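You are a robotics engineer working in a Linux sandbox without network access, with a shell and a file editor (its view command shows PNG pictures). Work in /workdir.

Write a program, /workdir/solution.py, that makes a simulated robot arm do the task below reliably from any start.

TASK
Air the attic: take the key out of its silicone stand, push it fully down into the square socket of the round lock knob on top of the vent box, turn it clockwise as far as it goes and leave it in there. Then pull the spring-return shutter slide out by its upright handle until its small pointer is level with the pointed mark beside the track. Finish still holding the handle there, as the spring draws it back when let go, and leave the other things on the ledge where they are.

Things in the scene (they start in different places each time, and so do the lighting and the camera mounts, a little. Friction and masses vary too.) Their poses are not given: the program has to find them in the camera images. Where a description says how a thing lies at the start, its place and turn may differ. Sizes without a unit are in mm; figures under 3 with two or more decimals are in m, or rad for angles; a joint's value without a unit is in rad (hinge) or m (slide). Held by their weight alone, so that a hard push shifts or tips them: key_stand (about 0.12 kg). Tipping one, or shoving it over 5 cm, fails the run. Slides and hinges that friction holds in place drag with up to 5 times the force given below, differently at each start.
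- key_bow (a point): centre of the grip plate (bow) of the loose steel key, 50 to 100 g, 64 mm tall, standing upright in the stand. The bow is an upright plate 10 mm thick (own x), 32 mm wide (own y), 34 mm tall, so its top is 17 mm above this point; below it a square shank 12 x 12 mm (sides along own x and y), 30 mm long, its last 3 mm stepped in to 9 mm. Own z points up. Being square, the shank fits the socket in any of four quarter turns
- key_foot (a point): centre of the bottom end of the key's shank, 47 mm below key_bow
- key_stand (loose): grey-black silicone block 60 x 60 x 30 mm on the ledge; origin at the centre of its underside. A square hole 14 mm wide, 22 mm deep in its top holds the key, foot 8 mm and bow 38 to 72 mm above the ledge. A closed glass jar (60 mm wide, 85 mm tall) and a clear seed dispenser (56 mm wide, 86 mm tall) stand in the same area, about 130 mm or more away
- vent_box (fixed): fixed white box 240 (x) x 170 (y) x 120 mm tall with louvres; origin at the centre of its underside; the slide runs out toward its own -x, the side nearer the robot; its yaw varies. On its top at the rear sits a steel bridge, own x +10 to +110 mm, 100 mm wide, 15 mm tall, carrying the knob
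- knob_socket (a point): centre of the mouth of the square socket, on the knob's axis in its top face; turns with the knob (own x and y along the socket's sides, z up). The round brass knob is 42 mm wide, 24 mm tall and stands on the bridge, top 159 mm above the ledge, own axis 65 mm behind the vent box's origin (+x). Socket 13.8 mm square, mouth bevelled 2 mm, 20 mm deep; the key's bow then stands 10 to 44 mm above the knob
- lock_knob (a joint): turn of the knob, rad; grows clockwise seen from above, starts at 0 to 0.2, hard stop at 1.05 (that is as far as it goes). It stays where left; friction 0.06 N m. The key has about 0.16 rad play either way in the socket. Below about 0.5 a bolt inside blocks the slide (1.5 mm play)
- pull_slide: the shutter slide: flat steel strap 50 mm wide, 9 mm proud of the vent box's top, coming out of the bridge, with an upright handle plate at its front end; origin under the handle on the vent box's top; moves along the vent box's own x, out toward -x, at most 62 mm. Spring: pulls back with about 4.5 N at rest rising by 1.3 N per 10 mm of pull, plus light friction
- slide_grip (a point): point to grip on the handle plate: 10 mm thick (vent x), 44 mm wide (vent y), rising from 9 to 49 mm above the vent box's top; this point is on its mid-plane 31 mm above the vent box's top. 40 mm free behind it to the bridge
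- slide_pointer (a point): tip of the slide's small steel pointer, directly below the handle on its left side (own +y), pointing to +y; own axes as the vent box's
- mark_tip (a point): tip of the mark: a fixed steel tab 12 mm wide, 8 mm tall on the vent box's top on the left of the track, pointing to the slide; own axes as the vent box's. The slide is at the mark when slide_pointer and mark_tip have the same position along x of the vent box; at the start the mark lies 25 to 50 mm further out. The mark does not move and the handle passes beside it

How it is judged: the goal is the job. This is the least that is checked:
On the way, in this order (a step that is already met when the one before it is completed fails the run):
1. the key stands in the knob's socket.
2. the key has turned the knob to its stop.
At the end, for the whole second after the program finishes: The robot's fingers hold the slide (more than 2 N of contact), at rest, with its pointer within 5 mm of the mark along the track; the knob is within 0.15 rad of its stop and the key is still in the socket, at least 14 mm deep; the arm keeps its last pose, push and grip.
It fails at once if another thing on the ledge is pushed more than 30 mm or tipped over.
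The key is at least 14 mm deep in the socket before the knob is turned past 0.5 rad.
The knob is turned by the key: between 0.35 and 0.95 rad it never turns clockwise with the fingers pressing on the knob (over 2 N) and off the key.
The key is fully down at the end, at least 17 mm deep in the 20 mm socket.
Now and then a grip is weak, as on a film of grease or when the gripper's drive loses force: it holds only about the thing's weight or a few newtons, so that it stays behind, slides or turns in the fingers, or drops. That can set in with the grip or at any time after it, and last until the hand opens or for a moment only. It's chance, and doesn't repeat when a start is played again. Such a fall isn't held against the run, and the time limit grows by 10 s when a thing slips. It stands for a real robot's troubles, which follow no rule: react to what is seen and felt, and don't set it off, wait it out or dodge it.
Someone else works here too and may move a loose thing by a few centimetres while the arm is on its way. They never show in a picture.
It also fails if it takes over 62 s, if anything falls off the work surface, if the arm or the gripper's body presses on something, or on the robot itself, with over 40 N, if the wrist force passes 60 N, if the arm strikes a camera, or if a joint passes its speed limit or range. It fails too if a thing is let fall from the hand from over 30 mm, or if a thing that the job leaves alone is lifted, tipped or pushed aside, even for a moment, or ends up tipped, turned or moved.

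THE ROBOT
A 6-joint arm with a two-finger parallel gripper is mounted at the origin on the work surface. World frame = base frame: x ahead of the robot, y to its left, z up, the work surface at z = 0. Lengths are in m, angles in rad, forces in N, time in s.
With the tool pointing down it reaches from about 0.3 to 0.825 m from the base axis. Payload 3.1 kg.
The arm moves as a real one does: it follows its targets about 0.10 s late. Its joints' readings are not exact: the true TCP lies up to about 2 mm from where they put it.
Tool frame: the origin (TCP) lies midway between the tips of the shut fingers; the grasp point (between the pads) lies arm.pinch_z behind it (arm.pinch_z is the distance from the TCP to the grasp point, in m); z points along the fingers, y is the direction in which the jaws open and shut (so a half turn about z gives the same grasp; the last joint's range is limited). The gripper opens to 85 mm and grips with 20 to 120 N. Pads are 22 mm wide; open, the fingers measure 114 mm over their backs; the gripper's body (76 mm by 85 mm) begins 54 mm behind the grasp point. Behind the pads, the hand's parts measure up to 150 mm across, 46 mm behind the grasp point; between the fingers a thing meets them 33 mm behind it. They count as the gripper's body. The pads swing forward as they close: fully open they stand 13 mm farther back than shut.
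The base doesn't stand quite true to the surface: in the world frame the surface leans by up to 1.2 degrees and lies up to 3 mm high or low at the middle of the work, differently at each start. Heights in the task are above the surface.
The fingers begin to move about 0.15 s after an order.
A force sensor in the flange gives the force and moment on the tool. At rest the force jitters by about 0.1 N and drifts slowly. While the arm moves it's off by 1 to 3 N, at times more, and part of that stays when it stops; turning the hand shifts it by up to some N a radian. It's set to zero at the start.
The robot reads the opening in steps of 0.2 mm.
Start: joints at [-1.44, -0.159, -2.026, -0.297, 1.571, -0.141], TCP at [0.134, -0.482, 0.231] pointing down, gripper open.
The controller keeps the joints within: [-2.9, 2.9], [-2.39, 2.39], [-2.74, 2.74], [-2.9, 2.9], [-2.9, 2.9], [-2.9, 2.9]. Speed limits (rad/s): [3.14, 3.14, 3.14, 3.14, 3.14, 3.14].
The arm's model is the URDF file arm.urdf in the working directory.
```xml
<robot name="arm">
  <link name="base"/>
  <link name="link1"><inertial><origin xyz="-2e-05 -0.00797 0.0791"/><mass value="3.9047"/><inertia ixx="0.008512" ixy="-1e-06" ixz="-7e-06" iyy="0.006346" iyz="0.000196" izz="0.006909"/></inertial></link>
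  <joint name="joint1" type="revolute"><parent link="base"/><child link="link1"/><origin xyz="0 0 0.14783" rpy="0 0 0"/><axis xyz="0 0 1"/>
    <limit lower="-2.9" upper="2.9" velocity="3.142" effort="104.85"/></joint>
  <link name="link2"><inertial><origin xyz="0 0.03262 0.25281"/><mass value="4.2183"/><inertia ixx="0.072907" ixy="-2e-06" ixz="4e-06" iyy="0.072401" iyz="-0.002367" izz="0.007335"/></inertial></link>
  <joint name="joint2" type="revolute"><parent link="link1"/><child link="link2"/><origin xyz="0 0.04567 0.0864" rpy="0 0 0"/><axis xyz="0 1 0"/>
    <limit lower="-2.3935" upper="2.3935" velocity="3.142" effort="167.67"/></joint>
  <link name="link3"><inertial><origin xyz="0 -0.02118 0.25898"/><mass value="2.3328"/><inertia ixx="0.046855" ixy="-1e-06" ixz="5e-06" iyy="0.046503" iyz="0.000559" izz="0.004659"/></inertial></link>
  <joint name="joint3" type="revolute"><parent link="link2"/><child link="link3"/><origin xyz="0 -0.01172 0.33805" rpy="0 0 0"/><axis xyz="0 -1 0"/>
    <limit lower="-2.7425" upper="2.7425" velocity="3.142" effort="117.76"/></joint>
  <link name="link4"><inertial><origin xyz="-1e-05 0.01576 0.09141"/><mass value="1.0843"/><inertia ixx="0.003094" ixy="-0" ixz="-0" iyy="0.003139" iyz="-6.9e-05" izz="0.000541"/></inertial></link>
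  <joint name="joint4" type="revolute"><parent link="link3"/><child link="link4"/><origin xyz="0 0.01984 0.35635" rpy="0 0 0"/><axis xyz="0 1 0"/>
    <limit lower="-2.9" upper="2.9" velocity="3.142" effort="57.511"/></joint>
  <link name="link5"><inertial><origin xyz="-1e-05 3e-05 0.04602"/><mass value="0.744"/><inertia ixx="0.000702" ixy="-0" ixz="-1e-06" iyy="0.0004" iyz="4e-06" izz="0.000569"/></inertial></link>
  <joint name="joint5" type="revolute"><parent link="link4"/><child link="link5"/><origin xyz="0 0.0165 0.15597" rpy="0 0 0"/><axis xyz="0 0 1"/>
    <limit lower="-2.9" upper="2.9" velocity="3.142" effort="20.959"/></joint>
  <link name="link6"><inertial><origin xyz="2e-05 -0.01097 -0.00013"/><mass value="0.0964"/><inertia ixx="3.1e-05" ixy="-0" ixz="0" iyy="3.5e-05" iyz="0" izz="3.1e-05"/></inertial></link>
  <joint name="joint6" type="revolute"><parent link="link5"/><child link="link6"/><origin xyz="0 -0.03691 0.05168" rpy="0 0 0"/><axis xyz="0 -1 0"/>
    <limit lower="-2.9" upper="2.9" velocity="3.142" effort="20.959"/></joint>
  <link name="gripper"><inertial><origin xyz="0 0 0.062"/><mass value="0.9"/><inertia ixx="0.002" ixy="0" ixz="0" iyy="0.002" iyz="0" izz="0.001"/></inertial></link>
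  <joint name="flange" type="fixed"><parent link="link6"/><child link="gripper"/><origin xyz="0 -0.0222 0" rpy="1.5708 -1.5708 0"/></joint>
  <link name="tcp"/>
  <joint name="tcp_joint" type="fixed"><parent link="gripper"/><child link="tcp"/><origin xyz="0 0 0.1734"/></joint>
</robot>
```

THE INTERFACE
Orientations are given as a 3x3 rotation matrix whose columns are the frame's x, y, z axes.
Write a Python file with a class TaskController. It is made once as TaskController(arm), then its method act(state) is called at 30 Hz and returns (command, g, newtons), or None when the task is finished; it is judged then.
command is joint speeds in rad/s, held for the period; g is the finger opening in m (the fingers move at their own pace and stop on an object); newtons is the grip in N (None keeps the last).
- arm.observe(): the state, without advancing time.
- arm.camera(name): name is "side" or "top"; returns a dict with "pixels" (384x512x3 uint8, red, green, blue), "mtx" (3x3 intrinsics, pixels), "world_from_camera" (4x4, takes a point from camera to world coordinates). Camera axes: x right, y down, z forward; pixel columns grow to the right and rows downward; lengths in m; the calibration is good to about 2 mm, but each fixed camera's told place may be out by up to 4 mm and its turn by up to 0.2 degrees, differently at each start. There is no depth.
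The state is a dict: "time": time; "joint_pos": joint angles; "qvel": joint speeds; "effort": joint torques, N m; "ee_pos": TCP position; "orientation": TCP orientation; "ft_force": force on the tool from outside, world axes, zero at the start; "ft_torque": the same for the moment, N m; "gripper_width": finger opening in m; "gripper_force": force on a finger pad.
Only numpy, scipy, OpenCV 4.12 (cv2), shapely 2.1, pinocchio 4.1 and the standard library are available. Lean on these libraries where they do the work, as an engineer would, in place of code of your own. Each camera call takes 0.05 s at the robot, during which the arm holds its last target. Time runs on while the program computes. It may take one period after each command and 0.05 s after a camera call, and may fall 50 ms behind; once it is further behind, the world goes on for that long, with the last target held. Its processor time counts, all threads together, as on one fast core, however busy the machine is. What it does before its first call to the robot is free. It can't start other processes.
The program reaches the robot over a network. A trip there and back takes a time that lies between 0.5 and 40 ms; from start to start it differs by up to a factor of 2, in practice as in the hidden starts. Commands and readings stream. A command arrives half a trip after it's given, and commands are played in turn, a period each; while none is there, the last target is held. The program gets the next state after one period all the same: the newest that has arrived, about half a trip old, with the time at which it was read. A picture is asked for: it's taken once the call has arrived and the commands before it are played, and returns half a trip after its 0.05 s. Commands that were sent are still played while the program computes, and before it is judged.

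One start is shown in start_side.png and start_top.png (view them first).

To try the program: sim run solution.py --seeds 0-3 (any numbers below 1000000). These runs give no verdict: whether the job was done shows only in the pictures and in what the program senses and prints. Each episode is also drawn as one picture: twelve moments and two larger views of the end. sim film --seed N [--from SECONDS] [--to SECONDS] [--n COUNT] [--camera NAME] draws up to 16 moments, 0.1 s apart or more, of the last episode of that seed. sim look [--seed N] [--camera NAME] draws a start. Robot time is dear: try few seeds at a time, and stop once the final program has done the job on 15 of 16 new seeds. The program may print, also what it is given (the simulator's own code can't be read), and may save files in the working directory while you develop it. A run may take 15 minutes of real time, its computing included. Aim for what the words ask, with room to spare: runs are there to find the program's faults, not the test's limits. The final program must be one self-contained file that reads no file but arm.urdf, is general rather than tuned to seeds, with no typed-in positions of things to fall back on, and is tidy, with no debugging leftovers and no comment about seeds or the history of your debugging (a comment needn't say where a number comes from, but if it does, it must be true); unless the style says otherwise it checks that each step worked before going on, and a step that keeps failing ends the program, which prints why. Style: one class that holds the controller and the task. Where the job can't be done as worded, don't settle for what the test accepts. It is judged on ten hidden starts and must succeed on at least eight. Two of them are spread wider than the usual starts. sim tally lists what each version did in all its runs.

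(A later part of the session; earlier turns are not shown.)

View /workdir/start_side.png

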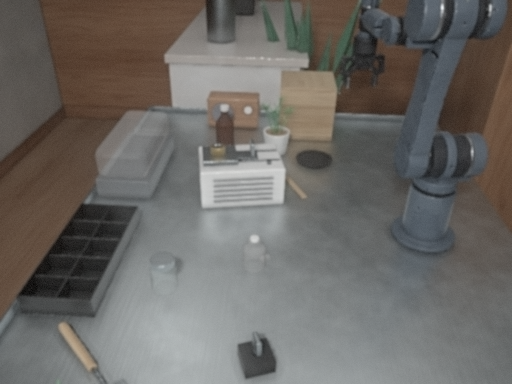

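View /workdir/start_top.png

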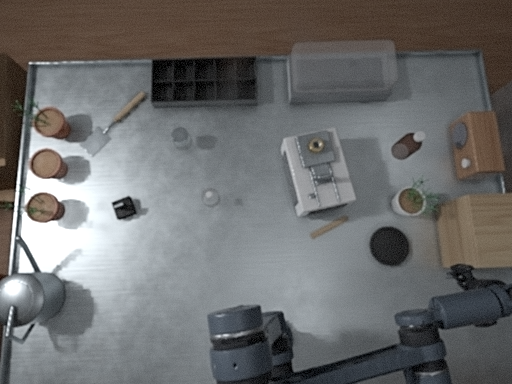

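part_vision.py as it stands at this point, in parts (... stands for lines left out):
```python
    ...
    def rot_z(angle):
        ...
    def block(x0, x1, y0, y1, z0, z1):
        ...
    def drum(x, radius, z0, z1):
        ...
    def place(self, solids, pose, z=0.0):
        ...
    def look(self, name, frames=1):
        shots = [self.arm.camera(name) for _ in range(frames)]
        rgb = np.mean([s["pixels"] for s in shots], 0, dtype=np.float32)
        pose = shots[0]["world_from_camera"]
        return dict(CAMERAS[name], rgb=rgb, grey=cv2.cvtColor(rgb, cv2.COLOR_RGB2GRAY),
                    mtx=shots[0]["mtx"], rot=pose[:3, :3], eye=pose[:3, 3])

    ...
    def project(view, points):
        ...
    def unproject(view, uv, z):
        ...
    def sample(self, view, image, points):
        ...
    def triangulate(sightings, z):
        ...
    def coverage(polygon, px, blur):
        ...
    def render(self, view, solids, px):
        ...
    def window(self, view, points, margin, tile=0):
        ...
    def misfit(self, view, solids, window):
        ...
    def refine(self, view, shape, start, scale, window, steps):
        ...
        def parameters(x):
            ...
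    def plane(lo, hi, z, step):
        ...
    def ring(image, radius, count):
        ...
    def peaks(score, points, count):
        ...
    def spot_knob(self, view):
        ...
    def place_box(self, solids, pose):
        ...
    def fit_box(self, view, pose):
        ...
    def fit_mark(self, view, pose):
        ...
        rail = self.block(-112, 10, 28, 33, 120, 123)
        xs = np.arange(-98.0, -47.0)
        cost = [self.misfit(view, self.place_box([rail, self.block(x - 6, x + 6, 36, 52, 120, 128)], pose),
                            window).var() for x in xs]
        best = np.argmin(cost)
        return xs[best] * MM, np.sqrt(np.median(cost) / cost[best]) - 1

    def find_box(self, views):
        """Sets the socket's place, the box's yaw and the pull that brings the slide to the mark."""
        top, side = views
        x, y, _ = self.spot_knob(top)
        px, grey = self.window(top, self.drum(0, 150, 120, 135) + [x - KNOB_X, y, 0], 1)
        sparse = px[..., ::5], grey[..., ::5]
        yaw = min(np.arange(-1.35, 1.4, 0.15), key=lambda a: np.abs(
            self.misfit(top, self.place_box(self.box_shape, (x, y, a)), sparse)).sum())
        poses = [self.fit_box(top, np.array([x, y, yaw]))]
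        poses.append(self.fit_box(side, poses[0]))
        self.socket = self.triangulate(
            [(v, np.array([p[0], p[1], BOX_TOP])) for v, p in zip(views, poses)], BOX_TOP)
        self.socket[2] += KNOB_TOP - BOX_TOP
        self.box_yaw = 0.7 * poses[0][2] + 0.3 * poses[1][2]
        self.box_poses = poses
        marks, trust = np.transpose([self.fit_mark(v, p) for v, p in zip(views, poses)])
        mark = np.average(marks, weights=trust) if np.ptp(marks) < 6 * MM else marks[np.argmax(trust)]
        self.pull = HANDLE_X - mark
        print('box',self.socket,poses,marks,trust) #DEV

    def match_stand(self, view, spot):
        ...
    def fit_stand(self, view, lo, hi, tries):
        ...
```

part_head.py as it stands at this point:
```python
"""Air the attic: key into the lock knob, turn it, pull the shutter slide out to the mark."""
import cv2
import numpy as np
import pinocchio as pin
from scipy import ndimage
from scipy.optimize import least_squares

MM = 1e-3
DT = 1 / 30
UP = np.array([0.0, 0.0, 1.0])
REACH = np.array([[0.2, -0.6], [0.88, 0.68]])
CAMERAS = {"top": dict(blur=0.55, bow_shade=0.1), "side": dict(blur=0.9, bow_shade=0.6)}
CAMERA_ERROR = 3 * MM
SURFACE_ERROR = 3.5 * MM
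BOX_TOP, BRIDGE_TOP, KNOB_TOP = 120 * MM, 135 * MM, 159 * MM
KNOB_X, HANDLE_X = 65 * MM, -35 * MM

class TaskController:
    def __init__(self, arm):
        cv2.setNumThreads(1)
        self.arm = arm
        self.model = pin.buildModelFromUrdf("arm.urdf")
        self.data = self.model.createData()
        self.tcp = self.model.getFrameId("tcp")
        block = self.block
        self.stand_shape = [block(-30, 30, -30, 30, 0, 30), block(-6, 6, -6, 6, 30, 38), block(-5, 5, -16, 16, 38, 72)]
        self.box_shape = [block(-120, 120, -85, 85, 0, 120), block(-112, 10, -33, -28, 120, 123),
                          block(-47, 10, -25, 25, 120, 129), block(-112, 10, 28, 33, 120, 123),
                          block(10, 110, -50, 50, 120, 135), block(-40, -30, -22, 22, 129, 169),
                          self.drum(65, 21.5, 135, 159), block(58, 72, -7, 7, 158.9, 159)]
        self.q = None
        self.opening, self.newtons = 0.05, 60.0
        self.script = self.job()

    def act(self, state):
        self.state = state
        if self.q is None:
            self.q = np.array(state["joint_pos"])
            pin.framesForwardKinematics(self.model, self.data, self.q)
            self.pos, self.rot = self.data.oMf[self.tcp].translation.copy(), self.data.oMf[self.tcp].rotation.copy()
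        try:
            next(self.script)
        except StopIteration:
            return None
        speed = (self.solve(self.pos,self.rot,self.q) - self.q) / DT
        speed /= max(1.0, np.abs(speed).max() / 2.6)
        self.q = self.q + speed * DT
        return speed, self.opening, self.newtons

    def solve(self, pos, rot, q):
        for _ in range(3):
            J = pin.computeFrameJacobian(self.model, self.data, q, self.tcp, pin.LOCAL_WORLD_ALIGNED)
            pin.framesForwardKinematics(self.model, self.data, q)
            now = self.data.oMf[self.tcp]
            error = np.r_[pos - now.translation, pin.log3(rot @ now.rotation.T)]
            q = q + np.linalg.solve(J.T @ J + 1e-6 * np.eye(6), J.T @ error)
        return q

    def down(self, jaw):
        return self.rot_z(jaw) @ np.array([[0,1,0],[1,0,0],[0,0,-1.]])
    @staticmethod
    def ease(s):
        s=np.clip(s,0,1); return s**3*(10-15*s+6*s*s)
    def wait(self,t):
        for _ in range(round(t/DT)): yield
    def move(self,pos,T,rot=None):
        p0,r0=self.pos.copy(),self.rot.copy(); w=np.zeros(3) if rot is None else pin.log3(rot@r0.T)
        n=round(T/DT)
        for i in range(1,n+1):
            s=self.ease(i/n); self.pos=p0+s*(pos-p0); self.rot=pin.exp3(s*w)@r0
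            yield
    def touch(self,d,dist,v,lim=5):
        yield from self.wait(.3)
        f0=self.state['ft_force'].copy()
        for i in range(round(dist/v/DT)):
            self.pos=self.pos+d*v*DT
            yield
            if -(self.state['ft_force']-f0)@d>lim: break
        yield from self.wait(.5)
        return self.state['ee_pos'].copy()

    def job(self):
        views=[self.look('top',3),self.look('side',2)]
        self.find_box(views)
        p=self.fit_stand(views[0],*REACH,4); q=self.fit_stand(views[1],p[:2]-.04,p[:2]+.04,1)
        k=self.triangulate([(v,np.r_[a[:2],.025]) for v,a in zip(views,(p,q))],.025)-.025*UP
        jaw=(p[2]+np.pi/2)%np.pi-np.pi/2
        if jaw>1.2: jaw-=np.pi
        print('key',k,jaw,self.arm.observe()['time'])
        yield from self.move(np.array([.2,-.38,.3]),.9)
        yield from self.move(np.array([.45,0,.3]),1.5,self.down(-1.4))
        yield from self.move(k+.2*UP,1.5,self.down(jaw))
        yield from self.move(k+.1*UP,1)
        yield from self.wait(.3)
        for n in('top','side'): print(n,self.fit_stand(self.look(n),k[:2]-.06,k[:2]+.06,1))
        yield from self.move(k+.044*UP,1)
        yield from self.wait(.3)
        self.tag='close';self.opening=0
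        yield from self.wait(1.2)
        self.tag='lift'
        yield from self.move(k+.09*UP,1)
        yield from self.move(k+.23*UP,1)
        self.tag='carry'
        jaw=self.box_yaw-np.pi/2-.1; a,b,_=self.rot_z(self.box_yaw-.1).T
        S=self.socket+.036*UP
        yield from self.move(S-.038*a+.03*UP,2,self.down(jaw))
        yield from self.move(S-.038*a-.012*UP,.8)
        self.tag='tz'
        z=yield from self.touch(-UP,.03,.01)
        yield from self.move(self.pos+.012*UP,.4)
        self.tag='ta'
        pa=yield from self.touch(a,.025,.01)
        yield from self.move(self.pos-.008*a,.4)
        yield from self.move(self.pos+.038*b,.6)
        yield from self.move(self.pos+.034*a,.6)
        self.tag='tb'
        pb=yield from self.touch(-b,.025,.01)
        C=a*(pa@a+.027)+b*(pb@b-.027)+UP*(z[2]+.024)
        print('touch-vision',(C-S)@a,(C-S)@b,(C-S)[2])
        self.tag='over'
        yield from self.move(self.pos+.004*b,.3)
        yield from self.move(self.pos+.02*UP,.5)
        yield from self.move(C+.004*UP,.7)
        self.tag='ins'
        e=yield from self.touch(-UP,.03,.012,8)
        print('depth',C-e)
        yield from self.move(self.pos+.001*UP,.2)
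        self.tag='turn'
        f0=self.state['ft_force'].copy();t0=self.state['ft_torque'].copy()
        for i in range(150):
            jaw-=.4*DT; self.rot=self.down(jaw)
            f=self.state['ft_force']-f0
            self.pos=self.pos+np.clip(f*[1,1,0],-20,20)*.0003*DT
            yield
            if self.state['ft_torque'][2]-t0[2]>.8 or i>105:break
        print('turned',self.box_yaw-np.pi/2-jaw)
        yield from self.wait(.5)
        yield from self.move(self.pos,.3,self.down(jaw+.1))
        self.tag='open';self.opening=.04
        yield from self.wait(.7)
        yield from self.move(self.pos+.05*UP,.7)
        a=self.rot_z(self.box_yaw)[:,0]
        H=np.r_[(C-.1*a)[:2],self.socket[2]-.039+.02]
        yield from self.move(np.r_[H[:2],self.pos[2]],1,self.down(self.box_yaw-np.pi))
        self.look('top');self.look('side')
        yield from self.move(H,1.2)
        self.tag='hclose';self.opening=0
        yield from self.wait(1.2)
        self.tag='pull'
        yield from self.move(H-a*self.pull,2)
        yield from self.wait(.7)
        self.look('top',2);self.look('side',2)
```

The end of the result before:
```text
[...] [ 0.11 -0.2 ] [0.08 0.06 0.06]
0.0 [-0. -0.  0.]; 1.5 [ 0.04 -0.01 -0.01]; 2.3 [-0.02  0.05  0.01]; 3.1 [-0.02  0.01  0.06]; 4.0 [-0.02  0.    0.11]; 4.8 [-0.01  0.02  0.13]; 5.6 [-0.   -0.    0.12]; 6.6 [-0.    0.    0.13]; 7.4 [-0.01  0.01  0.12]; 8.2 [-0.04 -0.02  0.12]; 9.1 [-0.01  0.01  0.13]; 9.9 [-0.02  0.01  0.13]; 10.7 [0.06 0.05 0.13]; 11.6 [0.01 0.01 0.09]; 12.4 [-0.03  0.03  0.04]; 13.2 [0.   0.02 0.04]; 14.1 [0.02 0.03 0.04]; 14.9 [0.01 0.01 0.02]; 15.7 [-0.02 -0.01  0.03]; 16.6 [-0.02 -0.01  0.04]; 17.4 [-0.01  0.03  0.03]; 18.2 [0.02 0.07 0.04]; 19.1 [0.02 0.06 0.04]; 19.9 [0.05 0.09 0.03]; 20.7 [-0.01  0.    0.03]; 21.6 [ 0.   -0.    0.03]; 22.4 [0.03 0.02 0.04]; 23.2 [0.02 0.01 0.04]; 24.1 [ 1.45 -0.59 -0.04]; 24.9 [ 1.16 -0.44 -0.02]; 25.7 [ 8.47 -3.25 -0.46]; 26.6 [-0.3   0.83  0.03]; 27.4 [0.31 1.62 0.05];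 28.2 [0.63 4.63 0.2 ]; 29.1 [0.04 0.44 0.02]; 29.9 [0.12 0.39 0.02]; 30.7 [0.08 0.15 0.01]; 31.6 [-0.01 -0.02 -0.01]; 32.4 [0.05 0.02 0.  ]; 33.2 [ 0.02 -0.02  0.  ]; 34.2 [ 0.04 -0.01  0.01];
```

```bash
cd /workdir; cat > ident.py <<'E'
import pickle,glob,sys,numpy as np
np.set_printoptions(suppress=True,precision=2,linewidth=200)
L=pickle.load(open(sorted(glob.glob('/workdir/logs/*.pkl'))[0],'rb'))
L=[d for d in L if d['time']<23]
q=np.array([d['q'] for d in L]);m=np.array([d['joint_pos'] for d in L]);v=np.array([d['qvel'] for d in L]);e=np.array([d['effort'] for d in L]);t=np.array([d['time'] for d in L])
for i in range(4,len(L),9):
    print(f'{t[i]:.1f}',((q[i-4]*.8+q[i-3]*.2-m[i])*1e3),(v[i]*1e2),e[i])
E
python ident.py
```

```text
0.8 [0.25 0.6  0.15 0.19 0.01 0.16] [-0.02 -3.68  0.11  0.2   0.33 -0.06] [  3.83 -25.47  19.55  -3.79  -0.24   0.39]
1.1 [ 4.15  5.08 -7.88  0.88  8.52 -2.4 ] [ 32.46 -53.11   0.31  51.06   1.86  31.58] [  4.78 -23.1   12.88  -1.62  -0.17   0.94]
1.4 [-2.98  3.19  0.09  6.35  9.99  0.75] [ 41.14 -29.63   9.77  37.21  -0.03  27.22] [  3.71 -13.97  27.29  -1.52   0.39   0.91]
1.7 [-0.59  0.88 -3.15  7.08  2.55  0.89] [ 1.51 -0.75 -0.44  1.28  0.15  0.19] [  4.39 -16.9   28.14  -1.66   0.19   0.78]
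2.0 [  2.2    3.91 -10.67   5.36   8.99   1.41] [ 61.37 -39.85 -22.4   16.04  -2.87 -33.36] [  7.11 -17.    11.97  -1.63   0.38  -0.95]
2.3 [ -3.78   0.78 -13.69   8.27   9.12  -0.77] [140.72 -20.24 -10.22   7.68  -0.08 -34.93] [ 5.53 -8.05 12.29 -1.73  0.01 -0.93]
2.6 [-7.99  2.36 -6.1   2.85  6.72  0.16] [119.77  51.4   26.63 -27.95 -13.26 -33.24] [ 3.99  3.03 28.33 -7.19 -0.85 -0.91]
2.9 [-2.5   6.14 -3.3   0.12 -0.61 -2.49] [ 38.79  30.5   18.79 -11.92  -0.5  -19.15] [ 2.62 -3.48 28.3  -7.26 -0.92 -0.9 ]
3.2 [-0.06  3.23 -4.98  5.07  2.25 -0.3 ] [ 1.11  0.5  -0.3  -1.4  -0.72 -3.46] [ 4.3  -3.24 27.46 -7.27 -0.76 -0.91]
3.5 [ 5.02 -1.96 -9.42  7.93  9.08  5.65] [ 38.22 -18.8  -29.19 -11.38   0.76 -47.76] [  4.79 -18.09  11.38  -7.26  -0.36  -0.97]
3.8 [  2.13  -3.53 -10.37   9.53  11.04   5.88] [ 85.18  -9.22 -38.66 -29.37  -0.07 -80.28] [  4.89 -14.28  11.7   -7.32  -0.38  -0.97]
4.1 [ -4.74  -0.13 -12.49   9.    10.98   3.24] [ 90.8   26.78 -14.19 -40.78   1.03 -69.81] [ 3.84 -0.69 12.2  -7.45 -0.38 -0.98]
4.4 [ -1.07   2.25 -12.25   6.01   3.76  -0.75] [ 27.94  18.01   0.11 -17.67  -0.38 -27.17] [ 2.96 -3.71 11.99 -7.37 -0.38 -0.93]
4.7 [ 0.96  0.87 -7.96  8.17  3.84 -0.15] [ 0.13  1.81 -2.68 -4.54  0.25  0.08] [ 3.34 -2.78 10.89 -7.24 -0.14 -0.9 ]
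5.0 [ 0.93 -2.24 -4.5  13.88  3.84  0.02] [ -0.01  24.9  -28.94 -53.98  -0.13   0.01] [ 2.61 -1.9   9.98 -7.26  0.03 -0.9 ]
5.3 [ 0.96 -2.44 -6.    9.78  3.84  0.01] [ -0.03  38.33 -22.9  -60.31  -0.11  -0.07] [ 2.62 -5.2  10.29 -7.54  0.04 -0.92]
5.6 [ 0.97  0.5  -7.11  5.71  3.83  0.02] [ 0.07  2.74 -1.38 -5.51  0.17 -0.08] [ 2.37 -6.25  9.35 -7.39  0.15 -0.9 ]
6.0 [ 0.95  0.31 -6.79  7.61  3.84  0.03] [-0.11 -0.06  0.07  0.15  0.01  0.04] [ 1.66 -5.33  8.94 -7.23  0.52 -0.88]
6.3 [ 0.95 -2.02 -6.03 11.28  3.85  0.01] [ -0.05  17.84  -6.57 -24.43  -0.19   0.19] [ 1.05 -4.07  8.16 -7.25  0.8  -0.85]
6.6 [ 0.95 -2.89 -6.13 10.46  3.85  0.01] [  0.    35.39  -8.74 -43.55  -0.01  -0.32] [ 0.97 -6.17  7.72 -7.38  0.8  -0.87]
6.9 [ 0.97 -0.27 -6.58  6.58  3.84  0.01] [  0.16  10.69  -1.75 -12.83   0.02   0.02] [ 0.74 -8.43  7.06 -7.44  0.96 -0.87]
7.2 [ 0.94  0.19 -6.8   7.66  3.18  0.01] [ 0.19 -0.04  0.   -0.09  0.14  0.09] [ 0.17 -7.68  6.58 -7.26  0.75 -0.85]
7.5 [ 0.95  0.17 -6.8   7.65  3.17  0.02] [0.03 0.15 0.13 0.11 0.06 0.09] [-0.36 -7.72  6.32 -7.14  0.68 -0.85]
7.8 [ 2.35  0.36 -6.82  8.04  2.43  0.02] [ 0.96  0.61  0.71  0.16 -1.17 -0.12] [-0.9  -7.73  6.02 -6.84  0.32 -0.78]
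8.1 [ 2.33  0.28 -6.91  8.01  2.5   0.  ] [ 0.06 -0.02  0.11 -0.08 -0.04  0.05] [-0.87 -7.71  5.55 -6.83  0.32 -0.83]
8.4 [ 2.33  0.29 -6.92  8.02  2.49  0.01] [ 0.01  0.03  0.02  0.11 -0.17  0.07] [-0.88 -7.73  5.08 -6.87  0.32 -0.82]
8.7 [ 2.41 -2.75 -6.28 10.99  2.43 -0.  ] [ 0.28 -5.98 -0.12 10.44 -0.52  0.25] [ -0.12 -26.36   7.48  -1.5    0.17  -0.79]
9.0 [ 2.23  0.07 -0.18  6.31  2.32  0.02] [ -0.1  -30.15   6.98  35.62  -0.1   -0.08] [  1.08 -24.07  21.81  -1.7   -0.14  -0.8 ]
9.3 [ 2.22 -0.71 -1.07  8.8   2.32  0.01] [  0.13 -16.17   7.45  20.72   0.08   0.09] [  1.73 -21.57  22.86  -1.73  -0.3   -0.79]
9.6 [ 2.27  0.4  -5.34  6.19  2.32  0.02] [ 0.02 -4.21  1.98  7.44 -0.02  0.08] [  3.48 -23.94  24.22  -1.84  -0.73  -0.82]
9.9 [ 2.27  4.07 -8.48 -1.69  2.31  0.01] [  0.17 -53.39  31.23  83.52  -0.04   0.04] [  4.12 -23.41  26.98  -1.78  -0.9   -0.76]
10.2 [ 2.22  1.84 -8.14  5.7   2.32  0.01] [ -0.06 -29.87  44.66  72.96   0.03  -0.2 ] [  4.11 -16.88  26.49  -1.53  -0.9   -0.77]
10.5 [ 2.2   0.92 -4.9   9.55  2.85  0.  ] [ 0.05 -0.63  3.2   6.35 -1.53  0.01] [  4.85 -17.36  27.18  -1.69  -0.75  -0.79]
10.8 [-1.47  0.39 -7.95  7.3   3.05 -0.61] [-16.93  -4.64  -0.59   1.16   0.69  18.79] [ -4.7  -18.75  21.09  -1.78  -0.87   0.9 ]
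11.1 [  3.56   0.42 -13.88   7.61   2.99  -4.62] [-56.4   -5.19  -4.48   0.52  -0.17  57.25] [ -5.52 -17.19  12.08  -1.83  -0.93   0.95]
11.4 [ 4.33  3.53 -7.27  1.29  3.04 -6.25] [-80.36  19.95   5.73  -7.27   0.28  90.88] [-4.99 -1.88 30.76 -8.02 -0.95  1.01]
11.7 [ 2.76  2.69 -7.33  1.42  3.1  -5.73] [-68.2   47.24  34.13 -13.29   0.01 103.58] [-4.11 -4.08 28.51 -7.44 -0.95  0.99]
12.0 [ 5.7   3.75 -6.39  0.65  3.1  -1.93] [-42.83  41.59  35.39  -5.78   0.13  77.53] [-3.8  -8.43 27.98 -7.39 -0.97  0.97]
12.3 [ 8.89  5.46 -4.33  0.76  9.82  1.94] [-10.09  14.5   13.28  -2.25  -0.29  25.94] [ -3.25 -10.55  27.79  -7.5   -0.34   0.9 ]
12.6 [ 4.4   1.78 -5.77  6.25  6.26  0.4 ] [ 0.08  1.9  -0.29 -3.1   1.27  0.49] [ 0.97 -9.95 26.53 -7.49  0.74  0.9 ]
12.9 [ 3.33 -0.85 -9.74  9.69  4.09  0.05] [  1.35  11.56 -19.82 -27.68   0.55  -0.06] [  3.78 -10.28  11.53  -7.59   0.77   0.9 ]
13.2 [ 1.14 -0.43 -7.37  6.81  3.5  -0.  ] [  0.16   5.    -6.7  -11.53   0.25  -0.17] [  3.83 -11.79  11.87  -7.62   0.77   0.9 ]
13.5 [ 1.09  0.15 -7.02  7.7   3.33 -0.01] [ 0.1  -0.13 -0.23 -0.1   0.26  0.01] [  3.6  -11.25  11.21  -7.42   0.75   0.92]
13.8 [ 1.05  0.13 -6.59  7.8   3.3  -0.01] [ 0.03  1.58 -1.99 -2.91  0.17  0.09] [  3.3  -10.87  11.2   -7.48   0.75   0.92]
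14.1 [ 1.04 -0.03 -6.55  7.79  3.31 -0.01] [-0.12  1.39 -1.66 -3.13  0.08 -0.12] [  2.93 -10.87  11.05  -7.44   0.79   0.89]
14.4 [ 1.05 -0.03 -6.55  7.77  3.31 -0.01] [ 0.17  1.42 -1.67 -2.95  0.16  0.  ] [  2.56 -10.9   11.    -7.44   0.82   0.89]
14.7 [ 1.05 -0.03 -6.55  7.77  3.3  -0.01] [-0.12  1.59 -1.51 -2.97 -0.02 -0.13] [  2.18 -10.93  10.96  -7.43   0.84   0.92]
15.0 [ 1.05 -0.04 -6.56  7.79  3.3  -0.01] [ 0.2   1.6  -1.69 -2.95  0.21 -0.02] [  1.8  -10.99  10.91  -7.46   0.83   0.91]
15.3 [ 1.06  0.29 -6.95  8.15  3.44 -0.02] [-0.01  1.79 -1.68 -2.82  0.04 -0.21] [  1.44 -10.16  10.    -6.97   0.9    0.93]
15.6 [ 1.07  0.01 -6.63  7.87  3.42 -0.02] [-0.1   1.81 -1.5  -3.13 -0.22  0.02] [  1.14 -10.18   9.88  -6.91   0.99   0.92]
15.9 [ 1.09  0.68 -7.47  8.79  3.75 -0.  ] [ 0.06  1.29 -0.83 -3.89 -0.28  0.03] [ 0.82 -8.39  8.28 -6.11  1.04  0.89]
16.2 [ 1.07  1.4  -8.23  9.16  4.03 -0.01] [-0.03 -0.04 -0.03  0.18  0.03  0.11] [ 0.78 -7.78  7.62 -5.79  0.85  0.91]
16.5 [ 1.08  1.38 -8.22  9.22  4.03 -0.02] [ 0.04 -0.06  0.   -0.04 -0.12  0.06] [  0.79 -10.19   8.75  -4.98   0.84   0.9 ]
16.8 [ 0.1  -7.41  2.46 12.45  3.56 -0.02] [ 0.56 -4.08  4.82  9.77 -0.15 -0.08] [  0.36 -30.67  27.5   -2.07   0.86   0.88]
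17.1 [-0.91 -1.84 -4.51  8.64  3.55 -0.01] [-0.21 -1.23  1.03  0.49 -0.12  0.09] [ -2.92 -29.68  26.59  -1.8    1.     0.91]
17.4 [-1.5   4.37 -6.52  7.78  2.9  -0.48] [-0.08 -0.03  3.32  0.33  0.08  0.02] [-4.3  -9.33 26.8  -1.8   0.65  0.63]
17.7 [-1.24  1.83 -6.73  7.28  2.91 -1.15] [-0.65  4.06  3.17  0.16 -0.21 -0.06] [ -4.29 -11.43  26.98  -1.87   0.44  -0.02]
18.0 [ 0.78  0.08 -6.9   7.4   2.9  -1.82] [-0.63  2.99  3.01  0.25 -0.12  0.13] [ -4.28 -11.46  26.86  -1.86   0.28  -1.01]
18.3 [ 1.26 -0.14 -6.93  7.45  2.88 -0.41] [-0.18  2.81  3.03  0.19 -0.16 -0.35] [ -4.29 -11.66  26.86  -1.85   0.13  -0.92]
18.6 [ 1.02 -0.16 -6.94  7.47  2.91 -0.12] [-0.3   2.8   2.82  0.45  0.04 -0.22] [ -4.3  -11.84  26.86  -1.85  -0.07  -0.91]
18.9 [ 1.24 -0.16 -6.95  7.48  2.89 -0.03] [-0.22  2.86  3.16  0.38  0.02 -0.04] [ -4.33 -12.01  26.86  -1.84  -0.24  -0.9 ]
19.2 [ 1.27 -0.14 -6.94  7.48  2.89 -0.01] [-0.38  2.55  3.05  0.24 -0.19 -0.25] [ -4.33 -12.2   26.87  -1.86  -0.41  -0.9 ]
19.5 [ 1.28 -0.13 -6.95  7.48  2.91 -0.01] [-0.34  2.75  2.97  0.29 -0.14 -0.33] [ -4.32 -12.38  26.87  -1.85  -0.59  -0.92]
19.8 [ 1.27  0.09 -6.68  7.51  2.9  -0.01] [ 0.04  0.03  0.04  0.12 -0.08 -0.12] [ -4.32 -12.55  26.82  -1.82  -0.78  -0.93]
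20.1 [ 1.26  0.08 -6.67  7.52  2.91 -0.01] [-0.    0.14  0.19  0.07 -0.06 -0.08] [ -4.31 -12.66  26.85  -1.86  -0.95  -0.9 ]
20.4 [  2.12  -4.75 -12.75   5.99   3.45   0.88] [  0.44  -9.97 -11.88   0.27   0.12  -0.1 ] [ -1.35 -31.81  10.53  -3.88  -0.75  -0.37]
20.7 [ 4.57 -1.34 -8.27  4.8   3.51  0.31] [3.66 0.03 0.31 0.06 0.32 9.29] [  4.54 -25.02  14.95  -6.82  -0.64   0.93]
21.0 [-2.9   3.62 -3.27  7.72  4.4   0.3 ] [27.24  8.46  9.5  -0.09 -0.02 14.13] [  3.63 -12.71  26.36  -5.76  -0.09   0.94]
21.3 [-2.81 -1.2  -8.15  9.18  0.59 -0.03] [ 1.26 11.63 13.29 -0.06 -0.56 -0.07] [ -3.94 -11.45  27.82  -3.07  -0.79   0.69]
21.6 [-1.4  -0.98 -7.5   9.35  1.96 -2.62] [-3.4  19.69 23.96  5.09  0.   -3.16] [ -4.09 -15.46  26.33  -1.77  -0.94  -0.88]
21.9 [ 0.65  0.02 -6.61  8.    3.01 -0.77] [-0.34  0.01 -0.11  0.11 -0.19 -0.2 ] [ -4.32 -15.39  26.85  -1.76  -0.81  -0.89]
22.2 [ 1.31 -0.83 -7.66  7.53  3.12 -0.08] [-1.73  0.06  0.03  0.21  0.07 -1.47] [ -4.35 -19.95  23.79  -1.91  -0.83  -0.86]
22.5 [  1.44  -3.18 -10.55   6.97   3.13   0.06] [-1.57  0.03 -0.14  0.02 -0.   -1.51] [ -4.33 -31.78  13.88  -2.67  -0.93  -0.9 ]
22.8 [ 1.4  -1.98 -8.66  6.43  3.13  0.11] [-1.71 -1.94 -1.83 -0.04  0.19 -1.65] [ -4.34 -35.29  11.09  -3.94  -0.99  -0.9 ]
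```

```bash
cd /workdir; cat > part_head.py <<'E'
"""Air the attic: put the key into the lock knob, turn it, pull the shutter slide to the mark.

The cameras place things to a few mm by fitting their shapes to the pictures. The bare fingers
then feel the knob, which fixes the socket and takes out most of the cameras' mounting error.
The job is a generator that yields once per control period.
"""
from collections import deque

import cv2
import numpy as np
import pinocchio as pin
from scipy import ndimage
from scipy.optimize import least_squares

MM = 1e-3
DT = 1 / 30
UP = np.array([0.0, 0.0, 1.0])

# Robot
START_JOINTS = np.array([-1.44, -0.159, -2.026, -0.297, 1.571, -0.141])
MAX_JOINT_SPEED = 2.5
JOINT_RANGE = np.array([2.9, 2.39, 2.74, 2.9, 2.9, 2.9]) - 0.05
REACH = np.array([[0.2, -0.6], [0.88, 0.68]])  # corners of the area searched
GRIP, FULL_GRIP = 50.0, 120.0
TRIES = 4

# Cameras: blur in pixels; how bright the bow's flanks look compared with the ledge
CAMERAS = {"top": dict(blur=0.55, bow_shade=0.1), "side": dict(blur=0.9, bow_shade=0.6)}
CAMERA_ERROR, SURFACE_ERROR = 3 * MM, 3.5 * MM

# Vent box, in its own frame
BOX_TOP, KNOB_TOP = 120 * MM, 159 * MM
KNOB_X, HANDLE_X = 65 * MM, -35 * MM
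KNOB_WIDTH, SOCKET_DEPTH = 42 * MM, 20 * MM
KNOB_START, KNOB_STOP, KEY_PLAY = 0.1, 1.05, 0.16

# Key, in heights above its foot
KEY_HEIGHT = 64 * MM
KEY_GRASP = 36 * MM  # where the fingertips go
FOOT_IN_STAND = 8 * MM  # the foot's height above the ledge


class TaskController:
    def __init__(self, arm):
        cv2.setNumThreads(1)
        self.arm = arm
        self.model = pin.buildModelFromUrdf("arm.urdf")
        self.data = self.model.createData()
        self.tcp = self.model.getFrameId("tcp")

        block = self.block
        self.key_shape = [block(-6, 6, -6, 6, 0, 30), block(-5, 5, -16, 16, 30, 64)]
        self.stand_shape = [block(-30, 30, -30, 30, 0, 30), block(-6, 6, -6, 6, 30, 38),
                            block(-5, 5, -16, 16, 38, 72)]
        self.box_shape = [
            block(-120, 120, -85, 85, 0, 120),  # housing
            block(-112, 10, -33, -28, 120, 123),  # right rail
            block(-47, 10, -25, 25, 120, 129),  # strap
            block(-112, 10, 28, 33, 120, 123),  # left rail
            block(10, 110, -50, 50, 120, 135),  # bridge
            block(-40, -30, -22, 22, 129, 169),  # handle
            self.drum(65, 21.5, 135, 159),  # knob
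            block(58, 72, -7, 7, 158.9, 159)]  # socket

        self.q = START_JOINTS.copy()  # the joint target the robot holds
        self.pos, self.rot = self.forward(self.q)  # the TCP's target
        self.opening, self.newtons = 0.0, GRIP
        self.states = deque(maxlen=5)
        self.script = self.job()

    def act(self, state):
        self.state = state
        self.states.append(state)
        try:
            next(self.script)
        except StopIteration:
            return None
        except RuntimeError as reason:
            print(f"Giving up at {state['time']:.1f} s: {reason}")
            return None
        speed = (self.inverse(self.pos, self.rot, self.q) - self.q) / DT
        speed /= max(1.0, np.abs(speed).max() / MAX_JOINT_SPEED)
        self.q = self.q + speed * DT
        return speed, self.opening, self.newtons

E
cat > part_job.py <<'E'
    # ------------------------------------------------------------------ the job

    def job(self):
        self.views = {"top": self.look("top", 3), "side": self.look("side", 2)}
        self.find_box()
        yield from self.feel_knob()
        self.find_stand()
        for _ in range(TRIES):
            if (yield from self.take_key()) and (yield from self.insert_key()):
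                break
        else:
            raise RuntimeError("the key could not be brought into the socket")
        yield from self.turn_key()
        yield from self.pull_slide()

    def report(self, text):
        print(f"{self.state['time']:5.1f} s  {text}")

    def box_jaw(self, turn):
        """Jaw direction for a key that is turned clockwise by this much in the knob."""
        return self.box_yaw - np.pi / 2 - turn

    def feel_knob(self):
        """Touch the knob's top and pinch it both ways, then move the cameras to agree."""
        seen = self.socket.copy()
        jaws = self.box_jaw(np.pi / 2), self.box_jaw(KNOB_START)
        yield from self.travel(seen + 14 * MM * UP, self.down(jaws[0]), 0.27)
        if not (yield from self.press(-UP, 28 * MM, 4.0)):
            raise RuntimeError("the knob is not where it was seen")
        top = self.state["ee_pos"][2]
        yield from self.move(np.r_[seen[:2], top + 4 * MM])
        yield from self.set_fingers(64 * MM)
        if not (yield from self.move(np.r_[seen[:2], top - 16 * MM], limit=12.0)):
            raise RuntimeError("the fingers don't pass beside the knob")
        axes, readings = [], []
        for jaw in jaws:
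            yield from self.move(self.pos, self.down(jaw))
            for _ in range(TRIES):
                yield from self.set_fingers(0.0, 30.0)
                yield from self.give_way(self.rot[:, 1], 0.4)
                centred = abs(self.state["gripper_width"] - KNOB_WIDTH) < 2.5 * MM
                reading = self.state["ee_pos"] @ self.rot[:, 1]
                print('   pinch',self.state['gripper_width'],self.state['gripper_force']) #DEV
                yield from self.set_fingers(60 * MM)
                if centred:
                    break
            else:
                raise RuntimeError("the fingers don't close on the knob")
            axes.append(self.rot[:2, 1])
            readings.append(reading)
        self.socket = np.r_[np.linalg.solve(axes, readings), top]
        for name, view in self.views.items():
            ray = np.r_[self.box_poses[name][:2], BOX_TOP] - view["eye"]
            miss = self.socket - (KNOB_TOP - BOX_TOP) * UP - view["eye"] - ray
            self.camera_shift[name] = miss - ray * (miss @ ray) / (ray @ ray)
            view["eye"] = view["eye"] + self.camera_shift[name]
        self.report(f"knob felt {np.round((self.socket - seen) / MM, 1)} mm from where it was seen")

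    def holding(self):
        """Whether there is something between the shut fingers. Tightens a grip that feels weak."""
        if self.state["gripper_force"] < 0.5 * GRIP and self.newtons < FULL_GRIP:
            self.report("the grip feels weak: squeezing harder")
            self.newtons = FULL_GRIP
        return self.state["gripper_width"] > 5 * MM

    def grip_plate(self, opening):
        """Close on the bow or the handle; start afresh if the grip is weak or askew."""
        for _ in range(TRIES):
            yield from self.set_fingers(0.0, GRIP)
            if self.state["gripper_width"] < 5 * MM:
                return False
            if self.state["gripper_width"] < 11.5 * MM and self.state["gripper_force"] > 0.6 * GRIP:
                return True
            self.report(f"poor grip ({self.state['gripper_force']:.0f} N, "
                        f"{self.state['gripper_width'] / MM:.1f} mm): gripping again")
            yield from self.set_fingers(opening)
        return False

    def take_key(self):
        """Lift the key out of its stand. False if it didn't come along."""
        self.opening = 50 * MM
        for _ in range(TRIES):
            before = self.stand
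            rot = self.nearest_grasp(self.stand_yaw, self.stand)
            yield from self.travel(self.stand + 0.105 * UP, rot, 0.22)
            yield from self.watch_stand()
            if np.linalg.norm(self.stand - before) < 5 * MM:
                break
            self.report(f"the stand has moved by {np.linalg.norm(self.stand - before) / MM:.0f} mm")
        grasp = self.stand + (FOOT_IN_STAND + KEY_GRASP) * UP
        taken = ((yield from self.move(grasp, self.nearest_grasp(self.stand_yaw, grasp), limit=10.0))
                 and (yield from self.settle()) and (yield from self.grip_plate(30 * MM)))
        if taken:
            taken = yield from self.move(grasp + 40 * MM * UP, speed=0.06, check=self.holding)
        if not taken:
            self.report("the key didn't come along")
            yield from self.set_fingers(50 * MM)
        return taken

    def watch_stand(self):
        """Look at the stand again, past the hand or with the hand moved out of the way."""
        if self.update_stand("side"):
            return
        back = self.pos
        yield from self.move(self.rot_z(-0.4) @ np.r_[back[:2], 0.26])
        yield from self.wait(0.15)
        if not self.update_stand("top"):
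            raise RuntimeError("the key is no longer to be seen in its stand")
        yield from self.travel(self.stand + 0.105 * UP, self.rot, 0.22)

    def insert_key(self):
        """Carry the key to the knob and seat it. False if it was lost on the way."""
        rot = self.down(self.box_jaw(KNOB_START))
        mouth = self.socket + KEY_GRASP * UP
        if not (yield from self.travel(mouth + 10 * MM * UP, rot, mouth[2] + 35 * MM, 0.3, self.holding)):
            raise RuntimeError("the key was dropped")
        yield from self.settle()
        firm = yield from self.press(-UP, 10 * MM + SOCKET_DEPTH + 6 * MM, 8.0, 18 * MM)
        depth = mouth[2] - self.state["ee_pos"][2]
        self.report(f"key {depth / MM:.1f} mm deep, firm {firm}")
        if not firm or depth < 15 * MM:
            raise RuntimeError("not in")
        yield from self.set_fingers(24 * MM)
        return True

    def turn_key(self):
        """Turn until the stop is felt at the angle where it should be."""
        grasp = self.socket + (KEY_GRASP - SOCKET_DEPTH) * UP
        turn, stop = KNOB_START, KNOB_STOP + KEY_PLAY
        for _ in range(TRIES):
            yield from self.move(grasp, self.down(self.box_jaw(turn)))
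            if not (yield from self.grip_plate(24 * MM)):
                raise RuntimeError("the key can't be gripped in the socket")
            zero, torque = self.mean("ft_torque")[2], 0.0
            while (torque < 0.6 and turn < stop + 0.25 and self.holding()
                   and self.state["gripper_width"] < 13 * MM):
                turn += DT * np.clip(3 * (stop - turn), 0.2, 0.8)
                self.rot = self.down(self.box_jaw(turn))
                yield
                torque = self.state["ft_torque"][2] - zero
            yield from self.wait(0.2)
            reached = turn + pin.log3(self.rot @ self.state["orientation"].T)[2] * -1
            done = torque >= 0.6 and reached > stop - 0.08 and self.state["gripper_width"] < 12 * MM
            self.report(f"key turned to {reached:.2f} rad against {torque:.2f} N m")
            turn = min(reached, stop) - 0.08
            yield from self.move(self.pos, self.down(self.box_jaw(turn)))
            yield from self.set_fingers(36 * MM)
            if done:
                return
        raise RuntimeError("the knob's stop was not reached")

    def pull_slide(self):
        """Grip the handle and hold it level with the mark."""
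        along = self.rot_z(self.box_yaw)[:, 0]
        home = self.socket + (HANDLE_X - KNOB_X) * along + (BOX_TOP + 18 * MM - KNOB_TOP) * UP
        rot = self.down(self.box_yaw - np.pi)
        yield from self.travel(home + 45 * MM * UP, rot, self.socket[2] + 58 * MM, overlap=0.15)
        self.look('side',2) #DEV
        if not (yield from self.move(home, limit=12.0)):
            raise RuntimeError("the fingers don't pass beside the handle")
        yield from self.settle()
        zero = self.mean("ft_force")
        yield from self.grip_plate(36 * MM)
        yield from self.wait(0.3)
        print('   handle', (self.state['ee_pos']-home)@along, (self.mean('ft_force')-zero)@along) #DEV
        yield from self.move(home - self.pull * along, speed=0.04)
        yield from self.wait(0.7)
        print('   pulled', self.pull,(home-self.state['ee_pos'])@along, (self.mean('ft_force')-zero)@along) #DEV
        self.look('side',3) #DEV

    # ------------------------------------------------------------------ moving

    def forward(self, q):
        pin.framesForwardKinematics(self.model, self.data, q)
        frame = self.data.oMf[self.tcp]
        return frame.translation.copy(), frame.rotation.copy()

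    def inverse(self, pos, rot, q):
        for _ in range(3):
            at, turned = self.forward(q)
            error = np.r_[pos - at, pin.log3(rot @ turned.T)]
            jac = pin.computeFrameJacobian(self.model, self.data, q, self.tcp, pin.LOCAL_WORLD_ALIGNED)
            q = q + np.linalg.solve(jac.T @ jac + 1e-6 * np.eye(6), jac.T @ error)
        return np.clip(q, -JOINT_RANGE, JOINT_RANGE)

    def down(self, jaw):
        """The tool pointing down with its jaws opening along the direction jaw."""
        return self.rot_z(jaw) @ np.array([[0.0, 1, 0], [1, 0, 0], [0, 0, -1]])

    def nearest_grasp(self, jaw, pos):
        """Of the two equal grasps, the one that leaves the last joint nearer its middle."""
        middle = np.arctan2(pos[1], pos[0]) - np.pi / 2
        return self.down(middle + (jaw - middle + np.pi / 2) % np.pi - np.pi / 2)

    def mean(self, key):
        return np.mean([state[key] for state in self.states], 0)

    @staticmethod
    def ease(s):
        s = np.clip(s, 0.0, 1.0)
        return s ** 3 * (10 - 15 * s + 6 * s * s)

    @staticmethod
    def duration(distance, angle, speed):
        return max(0.25 + distance / speed, 2.4 * np.sqrt(distance), 0.25 + angle / 2.0, angle / 1.25)

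    @staticmethod
    def wait(seconds):
        for _ in range(round(seconds / DT)):
            yield

    def settle(self):
        """Wait, for a second at most, until the arm has come to its target."""
        for _ in range(30):
            yield
            if max(np.linalg.norm(s["ee_pos"] - self.pos) for s in self.states) < 0.8 * MM:
                break
        return True

    def move(self, pos, rot=None, speed=0.15, limit=np.inf, check=lambda: True):
        """A straight move. Stops and returns False on a force over limit or a failed check."""
        start, turned, zero = self.pos, self.rot, self.mean("ft_force")
        twist = np.zeros(3) if rot is None else pin.log3(rot @ turned.T)
        if np.linalg.norm(pos - start) < 0.1 * MM and np.linalg.norm(twist) < 1e-3:
            return True
        steps = round(self.duration(np.linalg.norm(pos - start), np.linalg.norm(twist), speed) / DT)
        for step in range(1, steps + 1):
            s = self.ease(step / steps)
            self.pos, self.rot = start + s * (pos - start), pin.exp3(s * twist) @ turned
            yield
            if np.linalg.norm(self.state["ft_force"] - zero) > limit:
                self.pos = self.state["ee_pos"].copy()
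                return False
            if not check():
                return False
        return True

    def travel(self, pos, rot, height, speed=0.45, check=lambda: True, overlap=0.3):
        """Rise to a safe height, swing around the base and come down, the three overlapping by
        a fraction of the rise and the descent. Stops and returns False on a failed check."""
        start, end = (np.array([np.hypot(p[0], p[1]), np.arctan2(p[1], p[0]), p[2]]) for p in (self.pos, pos))
        across = np.linalg.norm((pos - self.pos)[:2])
        height = max(start[2], end[2], height if across > 60 * MM else 0.0)
        # Orientation is blended relative to the arm's plane, so the last joint never wraps around.
        turned, goal = self.rot_z(-start[1]) @ self.rot, self.rot_z(-end[1]) @ rot
        middle = self.down(-np.pi / 2)
        first, last = pin.log3(turned @ middle.T), pin.log3(goal @ middle.T)
        rise, fall = (2.4 * np.sqrt(height - z) + 1e-6 for z in (start[2], end[2]))
        swing = self.duration(across, np.linalg.norm(last - first), speed)
        swing_at = (1 - overlap) * rise
        fall_at = max(swing_at + swing - overlap * fall, rise)
        for t in np.arange(DT, max(fall_at + fall, swing_at + swing) + DT, DT):
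            s = self.ease((t - swing_at) / swing)
            radius, bearing, _ = start + s * (end - start)
            z = (start[2] + (height - start[2]) * self.ease(t / rise)
                 - (height - end[2]) * self.ease((t - fall_at) / fall))
            self.pos = self.rot_z(bearing) @ [radius, 0.0, z]
            self.rot = self.rot_z(bearing) @ pin.exp3(first + s * (last - first)) @ middle
            yield
            if not check():
                return False
        return True

    def press(self, direction, distance, newtons, speed=14 * MM):
        """Advance slowly until something pushes back this hard. False if nothing does."""
        yield from self.wait(0.2)
        zero = self.mean("ft_force")
        steps = round(distance / (speed * DT))
        for step in range(steps + 6):
            if step < steps:
                self.pos = self.pos + direction * speed * DT
            yield
            if all((zero - state["ft_force"]) @ direction > newtons for state in list(self.states)[-2:]):
                yield from self.wait(0.1)
                return True
        return False

    def give_way(self, axis, seconds):
        """Let the target follow the hand along an axis."""
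        for _ in range(round(seconds / DT)):
            self.pos = self.pos + 0.3 * axis * ((self.state["ee_pos"] - self.pos) @ axis)
            yield

    def set_fingers(self, opening, newtons=GRIP):
        """Order an opening and wait until the fingers are there or have stopped."""
        self.opening, self.newtons = opening, newtons
        for step in range(45):
            yield
            widths = [state["gripper_width"] for state in self.states]
            if opening > 0 and abs(widths[-1] - opening) < 2 * MM or step > 10 and np.ptp(widths) < 0.3 * MM:
                break

E
python - <<'E'
s=open('part_vision.py').read()
s=s.replace('eye=pose[:3, 3])','eye=pose[:3, 3] + self.camera_shift[name])')
s=s.replace('def find_box(self, views):','def find_box(self):').replace('top, side = views\n','top, side = views = self.views["top"], self.views["side"]\n').replace('self.box_poses = poses','self.box_poses = dict(top=poses[0], side=poses[1])')
s+='''
    def find_stand(self):
        """Sets the stand's place from both first pictures, and what each camera alone is off by."""
        poses = {"top": self.fit_stand(self.views["top"], *REACH, 4)}
        if poses["top"] is None:
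            raise RuntimeError("the key stand is not to be seen")
        near = poses["top"][:2]
        poses["side"] = self.fit_stand(self.views["side"], near - 40 * MM, near + 40 * MM, 1)
        if poses["side"] is None or np.linalg.norm(poses["side"][:2] - near) > 25 * MM:
            del poses["side"]
        middle = 25 * MM
        self.stand = self.triangulate([(self.views[name], np.r_[pose[:2], middle])
                                       for name, pose in poses.items()], middle) - middle * UP
        self.stand_yaw = poses["top"][2]
        self.stand_bias = {name: self.stand[:2] - pose[:2] for name, pose in poses.items()}
        print('   stand',self.stand,self.stand_bias) #DEV

    def update_stand(self, name):
        """Place the stand anew from one camera. False if that camera doesn't see it."""
        if name not in self.stand_bias:
            return False
        pose = self.fit_stand(self.look(name), self.stand[:2] - 80 * MM, self.stand[:2] + 80 * MM, 2)
        if pose is not None:
            self.stand = np.r_[pose[:2] + self.stand_bias[name], self.stand[2]]
            self.stand_yaw = pose[2]
        return pose is not None
'''
open('part_vision.py','w').write(s)
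s=open('part_head.py').read()
s=s.replace("        self.script =","        self.camera_shift = {name: np.zeros(3) for name in CAMERAS}\n        self.script =")
open('part_head.py','w').write(s)
s=open('part_dev.py').read()
s=s.replace("    def act(","    def job(s):\n        yield from super().job()\n    def act(").replace("names[1:]","names[2:]")
open('part_dev.py','w').write(s)
E
cat > build.sh <<'E'
cat part_head.py part_job.py part_vision.py part_dev.py > exp.py
cat part_head.py part_job.py part_vision.py | grep -v '#DEV' > solution.py
E
sh build.sh; time sim run exp.py --seeds 0-2
```

```text
seed 0: ran (20.26 s, 0.48 s of it while the program computed)
  peaks (forces smoothed over 0.04 s; joint_speed as a share of its limit): {'wrist_N': 26.31, 'joint_speed': 0.74}
  printed:
    box [ 0.5781 -0.0857  0.158 ] [array([ 0.5791, -0.0862, -0.2909]), array([ 0.5763, -0.0814, -0.2685])] [-0.061 -0.061] [1.0734 3.5967]
       pinch 0.040755 37.72464171051979
       pinch 0.041415 34.90432121325284
      9.5 s  knob felt [ 0.4 -4.4  1.1] mm from where it was seen
      stand [[0.284, 0.34, 0.285, -0.01], [0.393, 0.34, 0.285, 1.561], [0.521, 0.627, -0.475, 2.125]]
      stand [[0.207, 0.337, 0.279, 0.019], [0.369, 0.337, 0.279, 1.585]]
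       stand [0.3382 0.2835 0.0021] {'top': array([-0.0016, -0.0015]), 'side': array([0.0017, 0.0044])}
      stand [[0.208, 0.337, 0.279, 0.019], [0.368, 0.337, 0.279, 1.586]]
     19.0 s  key 3.1 mm deep, firm True
    Giving up at 19.0 s: not in
    logs/1799215466844116250.pkl
seed 1: ran (20.67 s, 0.5 s of it while the program computed)
  peaks (forces smoothed over 0.04 s; joint_speed as a share of its limit): {'wrist_N': 51.38, 'joint_speed': 0.74}
  printed:
    box [ 0.5586 -0.132   0.1594] [array([ 0.5571, -0.1318,  0.2709]), array([ 0.5604, -0.1342,  0.2683])] [-0.079 -0.08 ] [0.8729 2.6694]
       pinch 0.03993 38.36329593159462
       pinch 0.04125 40.94170382246375
      9.6 s  knob felt [ 3.9 -9.2 -2.5] mm from where it was seen
      stand [[0.284, 0.511, 0.326, 0.354], [0.484, 0.51, 0.326, 1.923], [0.546, 0.659, -0.509, 2.301]]
      stand [[0.281, 0.51, 0.331, 0.371], [0.384, 0.509, 0.331, 1.939]]
       stand [ 0.5106  0.3273 -0.0014] {'top': array([-0.0002,  0.0012]), 'side': array([ 0.0008, -0.0032])}
      stand [[0.302, 0.51, 0.331, 0.371], [0.401, 0.509, 0.331, 1.938]]
     19.4 s  key 2.2 mm deep, firm True
    Giving up at 19.4 s: not in
    logs/1799215466844065813.pkl
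seed 2: stopped at 6.57 s: the force at the wrist passed 60 N (6.57 s, 0.37 s of it while the program computed)
  peaks (forces smoothed over 0.04 s; joint_speed as a share of its limit): {'wrist_N': 61.81, 'joint_speed': 0.49}
  printed:
    box [ 0.6721 -0.1791  0.1559] [array([ 0.6712, -0.1799, -0.2307]), array([ 0.6696, -0.1672, -0.2506])] [-0.069 -0.067] [1.2504 3.3872]
seed 0 drawn, picture: /workdir/pics/film_24_0.png
seed 1 drawn, picture: /workdir/pics/film_24_1.png
seed 2 drawn, picture: /workdir/pics/film_24_2.png
3 run

real	0m28.314s
user	0m0.035s
sys	0m0.007s
```

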